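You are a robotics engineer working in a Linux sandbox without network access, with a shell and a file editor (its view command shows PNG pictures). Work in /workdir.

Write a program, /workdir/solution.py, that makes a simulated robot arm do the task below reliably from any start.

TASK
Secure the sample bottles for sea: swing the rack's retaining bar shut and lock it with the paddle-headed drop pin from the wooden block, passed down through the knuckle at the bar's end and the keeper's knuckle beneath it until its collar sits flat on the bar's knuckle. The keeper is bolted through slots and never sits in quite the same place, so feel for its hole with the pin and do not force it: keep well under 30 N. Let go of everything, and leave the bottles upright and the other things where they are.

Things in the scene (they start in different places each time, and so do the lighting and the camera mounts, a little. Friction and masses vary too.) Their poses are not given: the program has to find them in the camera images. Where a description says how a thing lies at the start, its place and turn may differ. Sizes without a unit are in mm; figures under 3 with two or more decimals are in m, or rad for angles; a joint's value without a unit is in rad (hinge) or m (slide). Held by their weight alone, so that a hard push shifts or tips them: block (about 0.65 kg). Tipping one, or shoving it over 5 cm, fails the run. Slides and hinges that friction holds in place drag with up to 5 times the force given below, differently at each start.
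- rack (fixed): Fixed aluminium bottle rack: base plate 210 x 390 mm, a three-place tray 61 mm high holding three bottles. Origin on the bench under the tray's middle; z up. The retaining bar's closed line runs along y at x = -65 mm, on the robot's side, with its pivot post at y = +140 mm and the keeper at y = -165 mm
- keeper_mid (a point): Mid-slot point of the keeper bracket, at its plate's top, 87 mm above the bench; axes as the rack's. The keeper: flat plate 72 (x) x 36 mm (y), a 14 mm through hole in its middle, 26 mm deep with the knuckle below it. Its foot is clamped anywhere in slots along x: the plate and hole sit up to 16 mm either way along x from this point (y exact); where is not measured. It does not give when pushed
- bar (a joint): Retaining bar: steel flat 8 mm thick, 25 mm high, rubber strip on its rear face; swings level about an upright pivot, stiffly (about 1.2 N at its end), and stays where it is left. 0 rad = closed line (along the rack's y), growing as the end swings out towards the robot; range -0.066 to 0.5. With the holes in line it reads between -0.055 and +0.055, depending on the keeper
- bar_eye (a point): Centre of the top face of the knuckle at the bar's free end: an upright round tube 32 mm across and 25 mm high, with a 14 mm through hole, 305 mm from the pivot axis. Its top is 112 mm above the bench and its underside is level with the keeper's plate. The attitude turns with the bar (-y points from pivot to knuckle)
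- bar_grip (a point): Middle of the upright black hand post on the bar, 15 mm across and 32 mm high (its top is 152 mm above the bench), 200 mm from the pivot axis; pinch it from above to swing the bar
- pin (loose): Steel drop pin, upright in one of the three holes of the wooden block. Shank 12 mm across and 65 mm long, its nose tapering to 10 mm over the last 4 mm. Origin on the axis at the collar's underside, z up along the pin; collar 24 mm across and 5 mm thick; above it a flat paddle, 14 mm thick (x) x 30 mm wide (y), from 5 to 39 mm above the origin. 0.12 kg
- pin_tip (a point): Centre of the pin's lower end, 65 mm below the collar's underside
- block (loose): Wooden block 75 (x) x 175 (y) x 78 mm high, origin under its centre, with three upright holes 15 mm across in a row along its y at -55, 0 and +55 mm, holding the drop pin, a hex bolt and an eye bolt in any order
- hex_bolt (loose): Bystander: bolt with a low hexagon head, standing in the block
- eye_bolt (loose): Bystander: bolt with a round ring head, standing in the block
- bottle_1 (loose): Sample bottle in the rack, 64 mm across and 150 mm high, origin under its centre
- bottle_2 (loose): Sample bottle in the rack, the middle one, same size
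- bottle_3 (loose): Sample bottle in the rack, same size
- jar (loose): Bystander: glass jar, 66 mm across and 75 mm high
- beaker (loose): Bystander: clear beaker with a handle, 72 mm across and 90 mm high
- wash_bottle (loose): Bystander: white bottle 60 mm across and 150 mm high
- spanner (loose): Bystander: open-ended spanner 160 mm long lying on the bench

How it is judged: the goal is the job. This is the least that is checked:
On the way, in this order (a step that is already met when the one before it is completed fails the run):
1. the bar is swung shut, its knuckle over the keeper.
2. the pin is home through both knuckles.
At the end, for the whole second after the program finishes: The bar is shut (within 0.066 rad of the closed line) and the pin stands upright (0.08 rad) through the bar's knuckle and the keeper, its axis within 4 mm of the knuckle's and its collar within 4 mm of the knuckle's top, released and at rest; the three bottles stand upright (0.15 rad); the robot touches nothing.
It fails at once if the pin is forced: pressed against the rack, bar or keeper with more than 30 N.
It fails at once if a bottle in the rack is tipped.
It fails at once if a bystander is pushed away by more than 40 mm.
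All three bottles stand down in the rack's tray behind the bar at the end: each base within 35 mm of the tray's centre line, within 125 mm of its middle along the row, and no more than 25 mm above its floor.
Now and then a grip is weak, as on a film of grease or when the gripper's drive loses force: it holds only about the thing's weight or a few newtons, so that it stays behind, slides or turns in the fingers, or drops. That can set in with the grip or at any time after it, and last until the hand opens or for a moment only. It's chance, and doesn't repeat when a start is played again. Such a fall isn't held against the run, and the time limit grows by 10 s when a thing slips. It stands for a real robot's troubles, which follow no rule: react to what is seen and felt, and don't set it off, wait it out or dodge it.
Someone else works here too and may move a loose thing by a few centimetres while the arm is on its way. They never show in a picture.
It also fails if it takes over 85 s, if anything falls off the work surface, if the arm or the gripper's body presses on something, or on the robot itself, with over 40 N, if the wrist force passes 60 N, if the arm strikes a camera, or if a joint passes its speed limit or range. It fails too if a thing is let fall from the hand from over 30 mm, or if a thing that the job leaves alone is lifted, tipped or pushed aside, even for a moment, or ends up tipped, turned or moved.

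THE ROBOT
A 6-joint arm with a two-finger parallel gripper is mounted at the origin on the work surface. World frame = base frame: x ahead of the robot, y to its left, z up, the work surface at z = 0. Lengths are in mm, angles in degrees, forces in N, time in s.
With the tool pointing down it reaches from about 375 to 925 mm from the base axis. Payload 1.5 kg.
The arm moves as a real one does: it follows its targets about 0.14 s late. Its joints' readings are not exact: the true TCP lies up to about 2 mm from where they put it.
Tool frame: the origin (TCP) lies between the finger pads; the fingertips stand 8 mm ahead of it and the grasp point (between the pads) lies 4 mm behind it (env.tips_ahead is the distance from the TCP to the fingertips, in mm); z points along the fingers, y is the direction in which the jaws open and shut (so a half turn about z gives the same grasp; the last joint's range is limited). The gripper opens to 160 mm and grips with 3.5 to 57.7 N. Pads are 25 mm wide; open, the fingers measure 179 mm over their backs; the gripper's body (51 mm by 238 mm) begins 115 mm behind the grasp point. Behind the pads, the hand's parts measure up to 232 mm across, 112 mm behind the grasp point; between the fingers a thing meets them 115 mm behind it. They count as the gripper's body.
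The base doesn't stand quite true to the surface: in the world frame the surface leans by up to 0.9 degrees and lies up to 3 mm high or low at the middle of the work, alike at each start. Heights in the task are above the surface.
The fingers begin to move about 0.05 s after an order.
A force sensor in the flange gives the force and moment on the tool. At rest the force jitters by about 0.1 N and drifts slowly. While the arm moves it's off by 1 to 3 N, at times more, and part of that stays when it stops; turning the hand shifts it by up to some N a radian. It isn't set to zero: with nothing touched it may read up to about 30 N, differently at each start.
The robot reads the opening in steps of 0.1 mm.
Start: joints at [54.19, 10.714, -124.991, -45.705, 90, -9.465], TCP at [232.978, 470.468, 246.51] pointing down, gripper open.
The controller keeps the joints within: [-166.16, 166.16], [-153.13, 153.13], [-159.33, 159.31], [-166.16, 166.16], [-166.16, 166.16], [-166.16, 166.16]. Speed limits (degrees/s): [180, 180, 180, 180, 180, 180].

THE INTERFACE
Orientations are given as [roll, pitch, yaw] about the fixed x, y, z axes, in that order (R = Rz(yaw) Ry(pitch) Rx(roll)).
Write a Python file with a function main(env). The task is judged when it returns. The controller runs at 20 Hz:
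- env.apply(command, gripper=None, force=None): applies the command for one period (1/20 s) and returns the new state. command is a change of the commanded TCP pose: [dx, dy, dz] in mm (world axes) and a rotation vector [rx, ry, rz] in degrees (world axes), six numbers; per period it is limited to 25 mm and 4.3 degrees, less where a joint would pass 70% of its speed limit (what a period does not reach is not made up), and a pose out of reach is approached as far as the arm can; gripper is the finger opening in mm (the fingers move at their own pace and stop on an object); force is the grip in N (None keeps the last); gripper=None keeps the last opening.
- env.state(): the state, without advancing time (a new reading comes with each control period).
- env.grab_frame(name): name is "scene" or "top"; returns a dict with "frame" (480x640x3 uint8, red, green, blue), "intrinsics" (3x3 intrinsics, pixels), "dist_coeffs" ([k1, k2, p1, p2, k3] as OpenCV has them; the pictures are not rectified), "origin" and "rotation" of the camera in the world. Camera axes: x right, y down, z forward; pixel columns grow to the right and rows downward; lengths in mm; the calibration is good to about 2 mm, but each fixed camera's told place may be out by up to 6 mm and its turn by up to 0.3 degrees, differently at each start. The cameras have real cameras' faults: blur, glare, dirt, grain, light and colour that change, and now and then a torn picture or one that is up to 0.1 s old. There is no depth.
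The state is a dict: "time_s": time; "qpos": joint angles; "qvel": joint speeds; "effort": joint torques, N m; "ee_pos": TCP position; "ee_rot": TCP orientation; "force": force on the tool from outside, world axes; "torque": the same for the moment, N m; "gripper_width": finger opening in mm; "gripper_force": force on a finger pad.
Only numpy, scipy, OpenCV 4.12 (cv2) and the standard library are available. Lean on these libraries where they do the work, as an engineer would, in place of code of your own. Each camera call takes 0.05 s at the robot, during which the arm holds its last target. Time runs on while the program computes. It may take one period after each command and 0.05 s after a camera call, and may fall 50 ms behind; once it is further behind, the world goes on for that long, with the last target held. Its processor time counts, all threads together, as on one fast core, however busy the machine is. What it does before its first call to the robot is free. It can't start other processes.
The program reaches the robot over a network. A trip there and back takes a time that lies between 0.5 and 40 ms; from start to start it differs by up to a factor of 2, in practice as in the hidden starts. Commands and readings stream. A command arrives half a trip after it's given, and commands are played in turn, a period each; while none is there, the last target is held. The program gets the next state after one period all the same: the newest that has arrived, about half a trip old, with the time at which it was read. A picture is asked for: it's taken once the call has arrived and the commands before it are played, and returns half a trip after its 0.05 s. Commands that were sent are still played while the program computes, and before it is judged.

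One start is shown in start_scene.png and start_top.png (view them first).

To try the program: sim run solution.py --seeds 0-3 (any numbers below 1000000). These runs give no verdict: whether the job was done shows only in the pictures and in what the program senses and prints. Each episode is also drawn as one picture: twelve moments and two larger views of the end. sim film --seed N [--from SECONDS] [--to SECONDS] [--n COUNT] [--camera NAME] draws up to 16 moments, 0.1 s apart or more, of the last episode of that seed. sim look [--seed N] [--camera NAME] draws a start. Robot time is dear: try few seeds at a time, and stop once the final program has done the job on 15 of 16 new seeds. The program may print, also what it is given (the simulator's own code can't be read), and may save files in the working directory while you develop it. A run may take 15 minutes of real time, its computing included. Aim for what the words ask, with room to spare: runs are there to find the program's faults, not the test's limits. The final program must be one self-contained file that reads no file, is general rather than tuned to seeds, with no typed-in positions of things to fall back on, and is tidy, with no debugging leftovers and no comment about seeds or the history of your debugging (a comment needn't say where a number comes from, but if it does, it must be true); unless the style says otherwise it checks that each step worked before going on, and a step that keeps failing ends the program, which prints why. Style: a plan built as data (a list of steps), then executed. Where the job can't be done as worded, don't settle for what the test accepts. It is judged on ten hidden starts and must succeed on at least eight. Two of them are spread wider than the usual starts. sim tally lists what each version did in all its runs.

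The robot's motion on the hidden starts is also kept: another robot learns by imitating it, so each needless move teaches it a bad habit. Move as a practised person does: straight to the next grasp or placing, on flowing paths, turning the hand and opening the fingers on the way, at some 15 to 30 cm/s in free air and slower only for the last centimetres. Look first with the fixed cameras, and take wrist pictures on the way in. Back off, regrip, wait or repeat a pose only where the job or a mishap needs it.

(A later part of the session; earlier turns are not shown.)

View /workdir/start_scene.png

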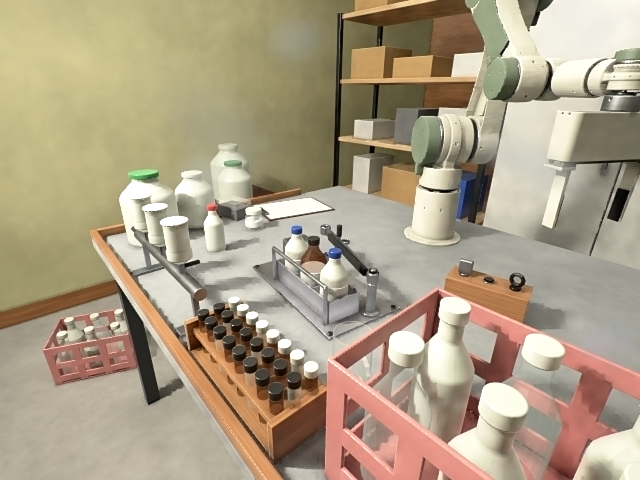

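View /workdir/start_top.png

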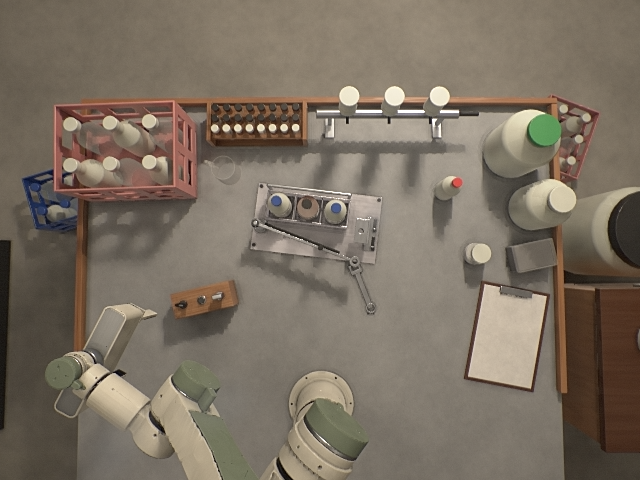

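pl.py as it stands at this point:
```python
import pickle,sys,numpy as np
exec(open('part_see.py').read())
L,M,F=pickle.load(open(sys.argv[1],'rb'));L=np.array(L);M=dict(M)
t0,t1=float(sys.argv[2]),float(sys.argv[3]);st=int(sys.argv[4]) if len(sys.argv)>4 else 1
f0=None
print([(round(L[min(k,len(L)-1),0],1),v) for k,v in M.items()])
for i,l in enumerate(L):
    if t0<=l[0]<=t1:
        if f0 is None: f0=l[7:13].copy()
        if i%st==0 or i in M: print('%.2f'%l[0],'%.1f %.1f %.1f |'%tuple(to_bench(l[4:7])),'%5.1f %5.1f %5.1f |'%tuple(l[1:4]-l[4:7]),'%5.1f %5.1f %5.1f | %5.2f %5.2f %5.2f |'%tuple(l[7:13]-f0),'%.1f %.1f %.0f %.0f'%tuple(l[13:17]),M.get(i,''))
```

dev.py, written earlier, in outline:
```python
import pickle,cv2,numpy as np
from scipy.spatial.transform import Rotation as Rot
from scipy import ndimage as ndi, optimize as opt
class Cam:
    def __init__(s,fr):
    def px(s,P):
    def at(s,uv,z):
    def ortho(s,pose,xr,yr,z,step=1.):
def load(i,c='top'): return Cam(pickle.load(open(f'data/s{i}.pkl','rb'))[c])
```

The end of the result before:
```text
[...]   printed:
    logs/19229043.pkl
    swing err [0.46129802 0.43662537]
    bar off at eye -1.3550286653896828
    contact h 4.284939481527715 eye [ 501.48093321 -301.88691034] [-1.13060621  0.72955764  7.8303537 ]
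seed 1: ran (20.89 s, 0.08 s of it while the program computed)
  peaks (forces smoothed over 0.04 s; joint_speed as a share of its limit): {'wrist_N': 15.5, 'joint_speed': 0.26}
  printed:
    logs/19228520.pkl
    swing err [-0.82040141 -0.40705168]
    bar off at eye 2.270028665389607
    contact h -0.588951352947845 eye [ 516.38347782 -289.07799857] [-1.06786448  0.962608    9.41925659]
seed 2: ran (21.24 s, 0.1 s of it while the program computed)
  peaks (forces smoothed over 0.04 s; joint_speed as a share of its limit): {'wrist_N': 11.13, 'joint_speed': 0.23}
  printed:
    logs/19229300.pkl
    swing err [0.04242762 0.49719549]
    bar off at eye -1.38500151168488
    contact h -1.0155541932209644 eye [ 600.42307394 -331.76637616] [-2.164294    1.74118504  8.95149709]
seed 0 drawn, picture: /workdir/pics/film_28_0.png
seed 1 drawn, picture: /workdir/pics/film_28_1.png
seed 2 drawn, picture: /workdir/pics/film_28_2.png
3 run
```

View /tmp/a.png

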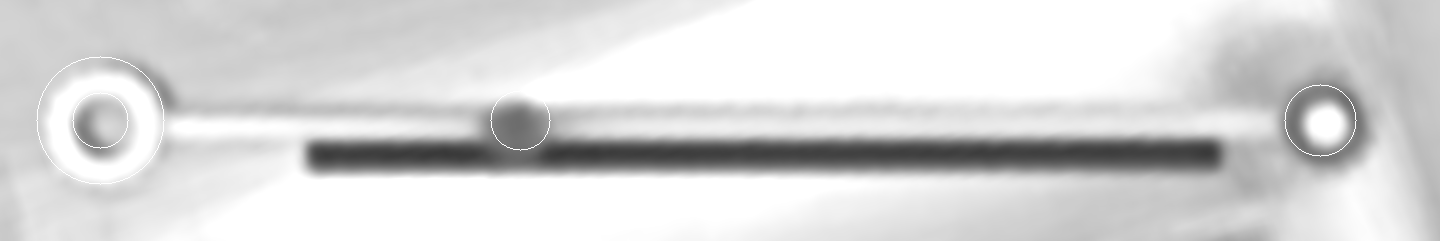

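```bash
cd /workdir; python3 pl.py logs/19228520.pkl 3.2 7.5 2;python3 pl.py logs/19228520.pkl 10 14 2; python3 pl.py logs/19228520.pkl 16 21 1; python3 pl.py logs/19229043.pkl 15.5 21 2
cat > sn.py <<'E'
import pickle,sys,numpy as np,cv2
from dev import show
S=[]
for f in sys.argv[1:]:
    L,M,F=pickle.load(open(f,'rb')); seen=set()
    for n,k,fr in F:
        if n=='top' and k>0 and k not in seen: seen.add(k); S.append(cv2.resize(fr['frame'][130:370,100:460],None,fx=1.3,fy=1.3,interpolation=cv2.INTER_CUBIC))
show(S,4,'/tmp/a.png')
E
python3 sn.py logs/*.pkl
```

View /tmp/a.png

View /workdir/pics/film_28_0.png

```text
[(np.float64(0.5), 'topost'), (np.float64(3.8), 'pinch'), (np.float64(5.0), 'swing'), (np.float64(6.0), 'release'), (np.float64(6.2), 'topin'), (np.float64(10.4), 'pinch2'), (np.float64(11.6), 'lift'), (np.float64(15.9), 'approach'), (np.float64(17.2), 'press'), (np.float64(18.3), 'push')]
3.27 451.6 -176.4 192.2 |   4.6 -11.1 -15.5 |  -0.6  -0.2   0.1 |  0.00  0.01  0.02 | 40.0 0.0 40 20 
3.37 454.7 -185.6 183.0 |   1.5  -2.0 -19.2 |  -1.7  -0.1   0.4 |  0.06  0.02  0.01 | 40.0 0.0 40 20 
3.47 455.6 -187.7 170.8 |   0.6   0.2 -19.7 |  -1.0   0.6   1.0 |  0.10  0.03  0.01 | 40.0 0.0 40 20 
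3.57 455.4 -187.7 157.6 |   0.8   0.1 -15.9 |  -1.9   0.8  -1.1 |  0.15  0.05  0.02 | 40.0 0.0 40 20 
3.67 454.8 -187.5 145.8 |   1.4  -0.2  -7.6 |  -1.7   1.2  -1.0 |  0.14  0.04  0.01 | 40.0 0.0 40 20 
3.77 454.5 -187.3 139.1 |   1.8  -0.4  -1.1 |  -1.2   1.5  -1.2 |  0.14  0.06  0.01 | 40.0 0.0 40 20 pinch
3.87 455.6 -188.0 138.3 |   0.6   0.3  -0.3 |  -1.4   1.2  -0.4 |  0.14  0.05  0.01 | 40.0 0.0 40 20 
3.97 456.3 -188.4 138.9 |  -0.1   0.7  -0.9 |  -1.2   1.2   0.2 |  0.14  0.05  0.01 | 40.0 0.0 30 20 
4.07 456.4 -188.5 139.0 |  -0.2   0.7  -1.0 |  -1.1   1.3   0.4 |  0.14  0.06  0.01 | 32.1 0.0 27 20 
4.17 456.4 -188.3 138.8 |  -0.2   0.6  -0.8 |  -1.5   1.2   0.1 |  0.13  0.06  0.01 | 27.0 0.0 24 20 
4.27 456.3 -188.0 138.4 |  -0.1   0.3  -0.4 |  -1.2   1.0   0.2 |  0.14  0.05  0.02 | 23.7 0.0 21 20 
4.37 456.3 -187.9 138.2 |  -0.0   0.1  -0.2 |  -1.3   1.0   0.4 |  0.14  0.06  0.01 | 20.6 0.0 18 20 
4.47 456.3 -187.8 138.1 |  -0.0   0.0  -0.1 |  -1.4   1.2   0.0 |  0.14  0.06  0.01 | 17.7 0.0 15 20 
4.57 456.9 -187.7 138.3 |  -0.7  -0.0  -0.3 |   2.5   0.2  -2.9 | -0.08 -0.80  0.00 | 14.8 11.9 12 20 
4.67 456.9 -187.7 138.3 |  -0.7  -0.0  -0.3 |   2.0   0.1  -2.1 | -0.07 -0.69  0.00 | 14.6 20.0 0 20 
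4.77 456.9 -187.7 138.3 |  -0.7  -0.0  -0.3 |   2.3   0.5  -2.5 | -0.07 -0.77  0.01 | 14.6 20.0 0 20 
4.95 456.9 -187.7 138.3 |  -0.5  -0.0  -0.3 |   3.0   0.1  -2.6 | -0.07 -0.91  0.00 | 14.6 20.0 0 20 swing
5.00 456.9 -187.7 138.3 |   0.2  -0.0  -0.3 |   3.0   0.0  -2.8 | -0.08 -0.97  0.00 | 14.6 20.0 0 20 
5.10 456.9 -187.8 138.3 |   4.7  -0.1  -0.3 |   0.3   1.6   1.4 |  0.22 -0.32 -0.03 | 14.6 20.0 0 20 
5.20 458.5 -187.8 138.2 |  11.2   0.1  -0.2 |  -7.0   4.0  10.8 |  0.84  1.25 -0.12 | 14.6 20.0 0 20 
5.30 464.8 -188.0 138.2 |  13.9   0.6  -0.2 |  -7.0   3.0  10.2 |  0.78  1.24 -0.11 | 14.6 20.0 0 20 
5.40 473.3 -187.9 138.2 |  14.3   1.3  -0.2 |  -6.9   3.1   9.4 |  0.79  1.26 -0.10 | 14.6 20.0 0 20 
5.50 482.2 -187.4 138.2 |  13.0   1.8  -0.2 |  -6.6   3.1  10.3 |  0.75  1.29 -0.07 | 14.6 20.0 0 20 
5.60 490.5 -186.6 138.2 |   8.6   1.5  -0.2 |  -6.3   4.5   9.7 |  0.71  1.26 -0.04 | 14.6 20.0 0 20 
5.70 496.3 -185.8 138.3 |   3.5   0.8  -0.2 |  -6.0   3.8   9.7 |  0.73  1.22 -0.03 | 14.6 20.0 0 20 
5.80 498.6 -185.4 138.3 |   1.2   0.5  -0.3 |  -5.8   3.8  10.5 |  0.69  1.23 -0.04 | 14.6 20.0 0 20 
5.90 499.0 -185.3 138.3 |   0.8   0.4  -0.2 |  -6.2   3.7  10.5 |  0.67  1.22 -0.06 | 14.6 20.0 0 20 
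6.00 499.0 -185.3 138.3 |   0.8   0.4  -0.2 |  -6.5   3.5  10.6 |  0.68  1.21 -0.05 | 14.6 20.0 40 20 release
6.10 498.1 -184.7 136.9 |   1.7  -0.3   1.1 |  -1.3   2.1  -0.3 |  0.16  0.05  0.03 | 24.3 0.0 40 20 
6.15 498.1 -184.6 136.8 |   1.7  -0.3   1.5 |  -1.0   1.9  -0.1 |  0.14  0.05  0.03 | 33.2 0.0 45 20 topin
6.20 498.6 -184.6 137.0 |   1.2  -0.3   2.6 |  -1.0   2.1   0.3 |  0.15  0.02  0.03 | 39.6 0.0 45 20 
6.30 498.6 -184.6 137.2 |   1.2  -0.5  10.4 |  -0.7   1.7  -0.8 |  0.13  0.02  0.02 | 44.3 0.0 45 20 
6.40 497.8 -184.0 141.3 |   2.0  -1.1  20.7 |  -0.9   2.6  -1.1 |  0.14  0.04  0.03 | 44.9 0.0 45 20 
6.50 498.5 -184.2 153.5 |   1.3  -0.8  24.4 |  -0.3   1.1  -1.3 |  0.13  0.03  0.02 | 45.0 0.0 45 20 
6.60 499.3 -184.5 169.5 |   0.7   3.4  22.1 |  -0.8   1.9  -0.9 |  0.13  0.04  0.02 | 45.0 0.0 45 20 
6.70 500.0 -183.3 185.3 |   0.3  17.9  13.1 |  -2.3  -1.5   1.1 |  0.01  0.04  0.02 | 45.0 0.0 45 20 
6.80 501.2 -173.9 196.6 |  -0.3  34.5   2.7 |  -1.9   0.3  -0.7 | -0.03  0.07  0.01 | 45.0 0.0 45 20 
6.90 502.3 -153.1 200.5 |  -0.7  41.7  -1.9 |  -0.6   0.2   0.4 |  0.05  0.03  0.03 | 45.0 0.0 45 20 
7.00 501.4 -125.5 199.1 |   0.9  42.0  -1.2 |  -1.6   1.0  -0.4 |  0.13  0.06  0.02 | 45.0 0.0 45 20 
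7.10 501.9 -97.5 198.2 |   1.1  42.0  -1.0 |  -1.5   2.0   0.6 |  0.13  0.04  0.02 | 45.0 0.0 45 20 
7.20 502.6 -69.5 197.6 |   1.0  41.9  -1.0 |  -1.9   2.0  -0.7 |  0.13  0.04  0.02 | 45.0 0.0 45 20 
7.30 503.3 -41.5 196.9 |   1.0  41.9  -1.1 |  -1.1  -0.4  -0.8 |  0.14  0.05  0.02 | 45.0 0.0 45 20 
7.40 504.0 -13.5 196.3 |   1.0  42.0  -1.1 |  -1.1   0.2   0.1 |  0.13  0.04  0.02 | 45.0 0.0 45 20 
7.50 504.7 14.5 196.1 |   0.9  42.0  -1.6 |  -0.5   0.4   2.0 |  0.15 -0.00  0.02 | 45.0 0.0 45 20 
[(np.float64(0.5), 'topost'), (np.float64(3.8), 'pinch'), (np.float64(5.0), 'swing'), (np.float64(6.0), 'release'), (np.float64(6.2), 'topin'), (np.float64(10.4), 'pinch2'), (np.float64(11.6), 'lift'), (np.float64(15.9), 'approach'), (np.float64(17.2), 'press'), (np.float64(18.3), 'push')]
10.00 515.2 431.7 124.9 |  -0.3   0.1 -14.8 |   0.0   0.0   0.0 |  0.00  0.00  0.00 | 45.0 0.0 45 20 
10.10 514.5 431.4 113.9 |   0.4   0.6 -11.8 |   0.4  -0.4  -0.2 |  0.00 -0.00  0.01 | 45.0 0.0 45 20 
10.20 514.3 431.3 104.6 |   0.6   0.6  -6.1 |  -0.2  -0.1   0.5 |  0.02 -0.02  0.00 | 45.0 0.0 45 20 
10.30 514.2 431.3 98.8 |   0.8   0.6  -0.8 |   0.1  -0.9  -0.6 |  0.00 -0.00 -0.00 | 45.0 0.0 45 20 
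10.35 514.3 431.4 97.8 |   0.6   0.5   0.2 |  -0.6  -0.7  -0.3 |  0.00 -0.01  0.01 | 45.0 0.0 45 20 pinch2
10.40 514.7 431.7 97.8 |   0.3   0.2   0.2 |  -0.4  -0.4  -0.3 |  0.00 -0.00  0.01 | 45.0 0.0 45 20 
10.50 515.2 432.1 98.5 |  -0.3  -0.2  -0.5 |  -0.4  -0.3   0.4 |  0.02 -0.03  0.01 | 45.0 0.0 45 20 
10.60 515.1 432.0 98.2 |  -0.1  -0.1  -0.2 |  -0.4  -0.5  -0.2 |  0.00 -0.00  0.01 | 42.7 0.0 28 30 
10.70 515.2 432.1 98.4 |  -0.3  -0.2  -0.4 |  -0.5  -0.4   0.3 |  0.00 -0.02  0.01 | 30.1 0.0 26 30 
10.80 515.1 432.0 98.3 |  -0.2  -0.1  -0.3 |  -0.7  -0.3  -0.1 |  0.01 -0.01  0.01 | 25.4 0.0 22 30 
10.90 515.1 432.1 98.3 |  -0.2  -0.2  -0.3 |  -0.4  -0.4   0.1 |  0.00 -0.01  0.00 | 22.2 0.0 20 30 
11.00 515.1 432.0 98.3 |  -0.1  -0.1  -0.3 |  -0.4  -0.6  -0.1 |  0.00 -0.01  0.01 | 19.2 0.0 16 30 
11.10 515.0 432.0 98.2 |  -0.1  -0.1  -0.2 |  -0.5  -0.7   0.1 | -0.02  0.04  0.02 | 16.1 0.1 14 30 
11.20 515.0 432.1 98.2 |  -0.0  -0.2  -0.2 |  -0.3  -0.3  -0.2 |  0.01 -0.01  0.00 | 13.9 30.0 10 30 
11.30 514.9 432.1 98.2 |  -0.0  -0.2  -0.2 |  -0.5  -0.3  -0.4 |  0.02 -0.00  0.01 | 13.9 30.0 0 30 
11.40 515.0 432.0 98.2 |  -0.0  -0.2  -0.2 |  -0.5  -0.4  -0.1 |  0.02  0.02  0.01 | 13.9 30.0 0 30 
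11.59 515.0 432.1 98.2 |  -0.0  -0.2  -0.0 |  -0.9  -0.9   0.9 | -0.05  0.11  0.01 | 13.9 30.0 0 30 lift
11.64 515.0 432.1 98.2 |  -0.1  -0.2   0.8 |  -0.7  -0.7   0.9 | -0.05  0.12  0.01 | 13.9 30.0 0 30 
11.74 515.0 432.0 98.2 |  -0.0  -0.2   5.8 |   0.3  -0.2   0.2 |  0.07 -0.09  0.01 | 13.9 30.0 0 30 
11.84 513.3 431.1 99.1 |   1.7   0.7  13.9 |  -0.6   0.3  -2.1 |  0.29 -0.15  0.00 | 13.9 30.0 0 30 
11.94 513.3 431.0 106.6 |   1.7   0.7  16.4 |  -0.2  -1.0  -2.1 | -0.01 -0.01  0.01 | 13.9 30.0 0 30 
12.04 514.0 431.7 117.6 |   0.9   0.1  15.4 |   0.2  -0.3  -2.0 |  0.01 -0.00  0.02 | 13.9 30.0 0 30 
12.14 514.8 432.2 128.8 |   0.1  -0.4  14.1 |  -0.2   0.3  -2.1 | -0.01 -0.03  0.01 | 13.9 30.0 0 30 
12.24 514.6 432.2 138.7 |   0.3  -0.5  14.3 |  -0.8  -0.0  -1.2 | -0.00 -0.01  0.01 | 13.9 30.0 0 30 
12.34 514.5 432.1 148.4 |   0.4  -0.4  15.6 |   0.2  -1.1  -2.3 | -0.00 -0.01  0.02 | 13.9 30.0 0 30 
12.44 514.2 432.1 158.5 |   0.7  -0.4  20.5 |  -0.3  -0.8  -1.9 |  0.02 -0.02  0.01 | 13.9 30.0 0 30 
12.54 513.7 431.8 170.8 |   1.3  -0.1  27.2 |  -1.1  -0.3  -2.1 |  0.01 -0.00  0.01 | 13.9 30.0 0 30 
12.64 513.6 431.7 187.7 |   1.3  -0.1  30.3 |  -0.4  -0.5  -1.9 |  0.00 -0.02  0.01 | 13.9 30.0 0 30 
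12.74 514.1 432.0 207.9 |   0.9  -2.1  28.9 |  -1.5  -1.4  -0.6 |  0.02 -0.02  0.01 | 13.9 30.0 0 30 
12.84 514.4 431.7 228.0 |   0.6 -12.4  21.0 |  -0.1   0.9  -0.9 |  0.08 -0.00  0.01 | 13.9 30.0 0 30 
12.94 515.0 426.3 245.0 |  -0.0 -29.7   7.7 |   0.1   2.2   0.1 |  0.18  0.03  0.02 | 13.9 30.0 0 30 
13.04 516.1 409.9 254.5 |  -1.1 -41.0  -1.5 |  -0.8   1.9   1.5 |  0.18 -0.06  0.01 | 13.9 30.0 0 30 
13.14 515.0 383.5 254.9 |   0.2 -42.6  -1.8 |  -0.5   2.3  -0.5 |  0.03  0.01  0.02 | 13.9 30.0 0 30 
13.24 514.6 355.2 254.6 |   0.6 -42.3  -1.3 |   0.9   0.7  -1.7 |  0.01 -0.01  0.01 | 13.9 30.0 0 30 
13.34 515.0 327.2 255.1 |   0.3 -42.3  -1.7 |   0.8  -0.6  -2.4 |  0.01 -0.01  0.01 | 13.9 30.0 0 30 
13.44 515.2 299.2 255.5 |   0.1 -42.2  -1.9 |  -2.0  -1.2  -2.1 |  0.01 -0.02  0.01 | 13.9 30.0 0 30 
13.54 515.3 271.1 255.8 |   0.1 -42.2  -2.1 |  -1.3   0.1  -1.4 |  0.01 -0.01  0.01 | 13.9 30.0 0 30 
13.64 515.4 243.2 256.1 |  -0.0 -42.2  -2.2 |   0.1   0.2  -2.5 |  0.01 -0.01  0.01 | 13.9 30.0 0 30 
13.74 515.5 215.2 256.4 |  -0.1 -42.3  -2.3 |   0.6  -0.5  -0.8 |  0.01 -0.01  0.02 | 13.9 30.0 0 30 
13.84 515.7 187.2 256.6 |  -0.1 -42.3  -2.4 |   0.2   0.1  -3.0 |  0.02 -0.01  0.02 | 13.9 30.0 0 30 
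13.94 515.8 159.2 256.9 |  -0.2 -42.3  -2.5 |  -0.7   0.8  -1.7 |  0.01 -0.01  0.01 | 13.9 30.0 0 30 
[(np.float64(0.5), 'topost'), (np.float64(3.8), 'pinch'), (np.float64(5.0), 'swing'), (np.float64(6.0), 'release'), (np.float64(6.2), 'topin'), (np.float64(10.4), 'pinch2'), (np.float64(11.6), 'lift'), (np.float64(15.9), 'approach'), (np.float64(17.2), 'press'), (np.float64(18.3), 'push')]
16.04 517.1 -288.6 227.7 |  -0.7  -0.5  -3.1 |   0.0   0.0   0.0 |  0.00  0.00  0.00 | 13.9 8.0 0 8 
16.09 517.3 -288.9 227.6 |  -0.9  -0.1  -4.7 |  -0.2  -0.2   0.3 |  0.01  0.01  0.00 | 13.9 8.0 0 8 
16.14 517.3 -289.1 226.9 |  -0.9   0.1  -5.9 |  -0.1  -0.1   0.4 |  0.01  0.01  0.01 | 13.9 8.0 0 8 
16.19 517.2 -289.1 225.5 |  -0.8   0.1  -6.5 |   0.1  -0.0   0.4 |  0.01  0.01 -0.00 | 13.9 8.0 0 8 
16.24 516.9 -289.1 223.5 |  -0.5   0.1  -6.5 |   0.2   0.9   0.3 |  0.01  0.01 -0.01 | 13.9 8.0 0 8 
16.29 516.7 -289.0 221.3 |  -0.3  -0.0  -6.3 |   0.5   0.5   0.4 |  0.02  0.02 -0.00 | 13.9 8.0 0 8 
16.34 516.5 -288.9 219.0 |  -0.1  -0.1  -6.0 |   0.2   0.1   0.3 |  0.02  0.02 -0.00 | 13.9 8.0 0 8 
16.39 516.4 -288.9 216.8 |   0.0  -0.1  -5.8 |   0.5   0.3   0.1 |  0.02  0.01  0.00 | 13.9 8.0 0 8 
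16.44 516.4 -289.0 214.7 |   0.0  -0.0  -5.7 |   0.3   0.2   0.3 |  0.02  0.02 -0.00 | 13.9 8.0 0 8 
16.49 516.4 -289.0 212.7 |  -0.0   0.0  -5.7 |   0.0   0.1   0.1 |  0.02  0.01  0.00 | 13.9 8.0 0 8 
16.54 516.4 -289.1 210.8 |  -0.0   0.0  -5.5 |  -0.0  -0.1   0.2 |  0.01  0.01  0.00 | 13.9 8.0 0 8 
16.59 516.4 -289.1 208.8 |  -0.0   0.1  -5.0 |   0.2   0.3   0.2 |  0.01  0.02 -0.01 | 13.9 8.0 0 8 
16.64 516.4 -289.1 206.9 |   0.0   0.0  -4.1 |   0.7   0.0   0.3 |  0.01  0.01  0.01 | 13.9 8.0 0 8 
16.69 516.3 -289.0 205.1 |   0.1  -0.0  -2.8 |   0.7  -0.1   0.3 |  0.01  0.01 -0.00 | 13.9 8.0 0 8 
16.74 516.2 -289.0 203.6 |   0.2  -0.1  -1.6 |   0.4   0.6   0.2 |  0.01  0.01  0.00 | 13.9 8.0 0 8 
16.79 516.1 -288.9 202.6 |   0.3  -0.1  -0.6 |   0.2   0.1  -0.2 |  0.00  0.02  0.01 | 13.9 8.0 0 8 
16.98 516.5 -289.2 202.3 |  -0.2   0.2  -0.3 |   0.3  -0.0   0.2 |  0.01  0.01 -0.00 | 13.9 8.0 0 8 
17.02 516.6 -289.3 202.3 |  -0.2   0.2  -0.3 |   0.1   0.1   0.2 |  0.01  0.00  0.01 | 13.9 8.0 0 8 
17.07 516.5 -289.2 202.2 |  -0.1   0.2  -0.2 |   0.2  -0.1  -0.1 |  0.00  0.01 -0.01 | 13.9 8.0 0 8 
17.12 516.5 -289.2 202.2 |  -0.1   0.1  -0.2 |   0.2   0.2   0.2 |  0.01  0.01  0.00 | 13.9 8.0 0 8 
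17.18 516.5 -289.2 202.2 |  -0.1   0.1  -0.2 |   0.3   0.2  -0.0 |  0.00  0.01 -0.00 | 13.9 8.0 0 8 
17.23 516.4 -289.2 202.2 |  -0.1   0.1  -0.7 |   0.1   0.2  -0.1 |  0.01  0.01  0.00 | 13.9 8.0 0 8 press
17.27 516.4 -289.2 202.2 |  -0.0   0.1  -1.2 |   0.0   0.2   0.3 |  0.01  0.01 -0.00 | 13.9 8.0 0 8 
17.32 516.5 -289.2 202.1 |  -0.2   0.2  -1.6 |   0.2   0.1   0.0 |  0.01  0.01 -0.00 | 13.9 8.0 0 8 
17.38 516.6 -289.3 201.8 |  -0.2   0.2  -1.8 |   0.3  -0.1  -0.1 |  0.00  0.01  0.01 | 13.9 8.0 0 8 
17.43 516.5 -289.2 201.2 |  -0.1   0.2  -1.7 |   0.2  -0.1  -0.2 |  0.00  0.01  0.00 | 13.9 8.0 0 8 
17.48 516.4 -289.1 200.5 |  -0.0   0.1  -1.5 |   0.5   0.2   0.1 |  0.02  0.02  0.01 | 13.9 8.0 0 8 
17.52 516.3 -289.1 199.9 |   0.1   0.0  -1.4 |   0.6   0.1   0.2 |  0.02  0.01  0.00 | 13.9 8.0 0 8 
17.57 516.3 -289.1 199.4 |   0.1   0.0  -1.4 |   0.2   0.1   0.0 |  0.00  0.01  0.00 | 13.9 8.0 0 8 
17.62 516.3 -289.1 198.9 |   0.1   0.1  -1.4 |   0.1   0.3   0.2 |  0.02  0.01  0.00 | 13.9 8.0 0 8 
17.68 516.3 -289.1 198.4 |   0.0   0.1  -1.4 |   0.1   0.1   0.1 |  0.01  0.01  0.00 | 13.9 8.0 0 8 
17.73 516.3 -289.2 197.9 |   0.0   0.1  -1.4 |   0.4   0.7   0.1 |  0.01  0.01  0.01 | 13.9 8.0 0 8 
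17.77 516.4 -289.2 197.4 |   0.0   0.1  -1.4 |   0.2   0.2   0.2 |  0.02  0.01  0.01 | 13.9 8.0 0 8 
17.82 516.3 -289.2 197.0 |   0.0   0.1  -1.5 |   0.5   0.4   0.1 |  0.02  0.02  0.00 | 13.9 8.0 0 8 
17.88 516.4 -289.2 196.5 |   0.0   0.1  -1.5 |  -0.3   0.8   2.8 |  0.17  0.18 -0.01 | 13.9 8.0 0 8 
17.93 516.8 -289.5 196.5 |  -0.4   0.4  -2.0 |   0.3   0.4   2.1 |  0.04  0.05  0.00 | 13.9 8.0 0 8 
17.98 517.1 -289.8 196.5 |  -0.7   0.7  -2.5 |  -0.2   0.6   4.2 |  0.12  0.15  0.00 | 13.9 8.0 0 8 
18.02 517.4 -290.0 196.5 |  -1.0   0.9  -2.4 |  -0.5   1.0   6.3 |  0.19  0.26  0.00 | 13.9 8.0 0 8 
18.07 517.7 -290.2 196.4 |  -1.3   1.2  -2.4 |  -0.6   1.5   8.9 |  0.25  0.34  0.00 | 13.9 8.0 0 8 
18.12 517.9 -290.4 196.4 |  -1.5   1.3  -2.4 |  -0.9   1.1   9.5 |  0.29  0.37  0.00 | 13.9 8.0 0 8 
18.18 518.0 -290.5 196.4 |  -1.6   1.4  -2.4 |  -0.9   1.0   9.6 |  0.27  0.38  0.00 | 13.9 8.0 0 8 
18.23 518.0 -290.5 196.4 |  -1.7   1.4  -2.4 |  -1.1   1.1   9.6 |  0.30  0.40  0.00 | 13.9 8.0 0 8 
18.27 518.0 -290.5 196.4 |  -1.7   1.4  -2.4 |  -0.9   1.0   9.5 |  0.30  0.40 -0.00 | 13.9 8.0 0 8 
18.32 518.0 -290.5 196.4 |  -1.7   1.4  -2.6 |  -1.1   1.2   9.7 |  0.29  0.41 -0.00 | 13.9 8.0 0 8 push
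18.38 518.0 -290.5 196.4 |  -1.7   1.4  -2.8 |  -1.0   1.1   9.8 |  0.31  0.41 -0.00 | 13.9 8.0 0 8 
18.43 518.1 -290.5 196.4 |  -1.7   1.5  -3.0 |  -0.8   0.9   9.2 |  0.19  0.26  0.00 | 13.9 8.0 0 8 
18.48 518.2 -290.6 196.4 |  -1.8   1.6  -3.2 |  -1.4   1.2  10.7 |  0.35  0.47  0.00 | 13.9 8.0 0 8 
18.52 518.3 -290.7 196.4 |  -2.0   1.7  -3.4 |  -1.3   1.3  11.1 |  0.30  0.42 -0.00 | 13.9 8.0 0 8 
18.57 518.5 -290.8 196.4 |  -2.1   1.8  -3.6 |  -1.1   1.1  11.0 |  0.28  0.37 -0.01 | 13.9 8.0 0 8 
18.62 518.6 -290.9 196.4 |  -2.2   1.9  -3.8 |  -1.6   1.2  11.9 |  0.36  0.51  0.00 | 14.0 8.0 0 8 
18.68 518.7 -291.0 196.4 |  -2.3   2.0  -3.9 |  -1.5   1.2  12.4 |  0.36  0.53  0.00 | 14.0 8.0 0 8 
18.73 518.8 -291.2 196.3 |  -2.4   2.1  -4.1 |  -1.6   1.2  13.1 |  0.38  0.56 -0.01 | 14.0 8.0 0 8 
18.77 518.9 -291.3 196.3 |  -2.5   2.3  -4.3 |  -1.7   1.4  13.4 |  0.34  0.57  0.00 | 14.0 8.0 0 8 
18.82 519.0 -291.5 196.3 |  -2.6   2.4  -4.5 |  -1.5   1.2  14.0 |  0.33  0.57 -0.01 | 14.0 8.0 0 8 
18.88 519.1 -291.6 196.3 |  -2.7   2.5  -4.6 |  -1.9   1.2  14.6 |  0.36  0.63  0.00 | 14.0 8.0 0 8 
18.93 519.2 -291.7 196.2 |  -2.8   2.6  -4.8 |  -1.6   1.2  14.7 |  0.32  0.61  0.00 | 14.0 8.0 0 8 
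18.98 519.3 -291.8 196.2 |  -2.9   2.8  -5.0 |  -1.7   1.0  15.0 |  0.25  0.59 -0.01 | 14.0 8.0 0 8 
19.02 519.4 -292.0 196.2 |  -3.0   3.0  -5.1 |  -1.9   0.9  15.6 |  0.25  0.60 -0.00 | 14.0 8.0 0 8 
19.07 519.5 -292.0 196.1 |  -3.2   3.0  -5.3 |  -1.6   0.8  15.6 |  0.28  0.61 -0.01 | 14.2 8.0 0 8 
19.12 519.6 -292.2 196.1 |  -3.3   3.1  -5.5 |  -2.1   0.7  16.1 |  0.28  0.63 -0.01 | 14.2 8.0 0 8 
19.18 519.7 -292.3 196.1 |  -3.3   3.3  -5.6 |  -2.0   0.8  16.7 |  0.23  0.61 -0.00 | 14.2 8.0 0 8 
19.23 519.8 -292.4 196.0 |  -3.5   3.4  -5.8 |  -1.7   0.7  16.7 |  0.22  0.62  0.00 | 14.2 8.0 0 8 
19.27 519.9 -292.5 195.9 |  -3.5   3.5  -5.9 |  -1.5   0.7  16.8 |  0.17  0.59 -0.00 | 14.2 8.0 0 8 
19.32 519.9 -292.7 195.8 |  -3.5   3.6  -5.8 |  -1.5   0.3  16.4 |  0.10  0.57 -0.01 | 14.2 8.0 0 8 
19.38 519.8 -292.7 195.5 |  -3.4   3.7  -5.5 |  -1.5   0.1  16.2 |  0.06  0.56 -0.01 | 14.2 8.0 0 8 
19.43 519.7 -292.7 195.3 |  -3.3   3.7  -5.3 |  -1.3   0.3  16.3 |  0.03  0.56 -0.01 | 14.2 8.0 0 8 
19.48 519.7 -292.7 195.3 |  -3.4   3.6  -5.2 |  -1.4   0.5  16.3 |  0.05  0.56 -0.01 | 14.2 8.0 0 8 
19.52 519.7 -292.7 195.3 |  -3.4   3.6  -5.2 |  -1.5   0.1  16.2 |  0.06  0.58 -0.01 | 14.2 8.0 0 8 
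19.57 519.8 -292.7 195.3 |  -3.4   3.7  -5.2 |  -1.4   0.4  16.3 |  0.06  0.58 -0.01 | 14.2 8.0 0 8 
[(np.float64(0.4), 'topost'), (np.float64(3.7), 'pinch'), (np.float64(4.9), 'swing'), (np.float64(6.3), 'release'), (np.float64(6.4), 'topin'), (np.float64(9.8), 'pinch2'), (np.float64(11.1), 'lift'), (np.float64(14.6), 'approach'), (np.float64(15.9), 'press'), (np.float64(16.4), 'push')]
15.64 501.6 -302.1 202.3 |  -0.1   0.2  -0.3 |   0.0   0.0   0.0 |  0.00  0.00  0.00 | 13.9 8.0 0 8 
15.74 501.6 -302.1 202.2 |  -0.1   0.2  -0.2 |  -0.0   0.3  -0.2 |  0.01  0.01 -0.01 | 13.9 8.0 0 8 
15.84 501.6 -302.0 202.2 |  -0.1   0.1  -0.2 |  -0.1   0.4  -0.3 |  0.01  0.00  0.00 | 13.9 8.0 0 8 
15.89 501.5 -302.0 202.2 |  -0.0   0.1  -0.7 |  -0.1   0.2  -0.2 | -0.00 -0.00 -0.00 | 13.9 8.0 0 8 press
15.94 501.5 -302.0 202.2 |  -0.0   0.1  -1.2 |  -0.2   0.5  -0.2 |  0.02  0.01 -0.01 | 13.9 8.0 0 8 
16.04 501.7 -302.1 201.8 |  -0.2   0.2  -1.8 |   0.1  -0.1   0.2 | -0.01 -0.00 -0.01 | 13.9 8.0 0 8 
16.14 502.1 -302.4 201.4 |  -0.6   0.6  -1.9 |  -0.4   0.8   3.5 |  0.11  0.13  0.00 | 13.9 8.0 0 8 
16.24 502.6 -302.9 201.3 |  -1.1   1.0  -1.8 |  -1.0   0.8   6.7 |  0.20  0.25  0.01 | 13.9 8.0 0 8 
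16.34 502.7 -303.0 201.3 |  -1.2   1.1  -1.8 |  -0.9   0.8   7.2 |  0.15  0.21 -0.00 | 13.9 8.0 0 8 
16.44 502.7 -303.0 201.3 |  -1.2   1.1  -2.0 |  -1.3   0.9   7.3 |  0.19  0.25  0.00 | 13.9 8.0 0 8 push
16.54 502.7 -303.0 201.3 |  -1.2   1.1  -2.4 |  -1.4   1.0   7.6 |  0.19  0.26  0.01 | 13.9 8.0 0 8 
16.64 503.0 -303.2 201.3 |  -1.5   1.3  -2.8 |  -1.2   1.2   8.8 |  0.21  0.27  0.00 | 13.9 8.0 0 8 
16.74 503.2 -303.4 201.2 |  -1.7   1.6  -3.1 |  -1.8   1.6  10.5 |  0.37  0.47 -0.00 | 14.0 8.0 0 8 
16.84 503.5 -303.6 201.2 |  -2.0   1.7  -3.5 |  -1.7   1.8  11.2 |  0.39  0.49  0.00 | 14.0 8.0 0 8 
16.94 503.8 -303.8 201.2 |  -2.3   1.9  -3.9 |  -1.9   1.6  12.2 |  0.43  0.44 -0.01 | 14.0 8.0 0 8 
17.04 504.1 -303.9 201.2 |  -2.6   2.1  -4.3 |  -2.0   1.6  13.7 |  0.47  0.44  0.01 | 14.0 8.0 0 8 
17.14 504.3 -304.2 201.1 |  -2.8   2.3  -4.6 |  -1.5   2.0  14.0 |  0.42  0.41  0.00 | 14.0 8.0 0 8 
17.24 504.6 -304.3 201.1 |  -3.1   2.5  -5.0 |  -1.7   1.9  15.1 |  0.46  0.44  0.00 | 14.0 8.0 0 8 
17.34 504.7 -304.7 201.0 |  -3.2   2.9  -5.3 |  -1.7   1.3  15.1 |  0.31  0.45  0.00 | 14.0 8.0 0 8 
17.44 504.9 -304.9 200.8 |  -3.4   3.0  -5.3 |  -1.9   1.1  15.4 |  0.26  0.46 -0.01 | 14.0 8.0 0 8 
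17.54 504.8 -304.9 200.5 |  -3.3   3.1  -5.0 |  -1.8   0.9  15.5 |  0.20  0.47  0.00 | 14.0 8.0 0 8 
17.64 504.8 -304.9 200.5 |  -3.4   3.1  -4.9 |  -1.8   0.9  15.4 |  0.23  0.47  0.01 | 14.0 8.0 0 8
```

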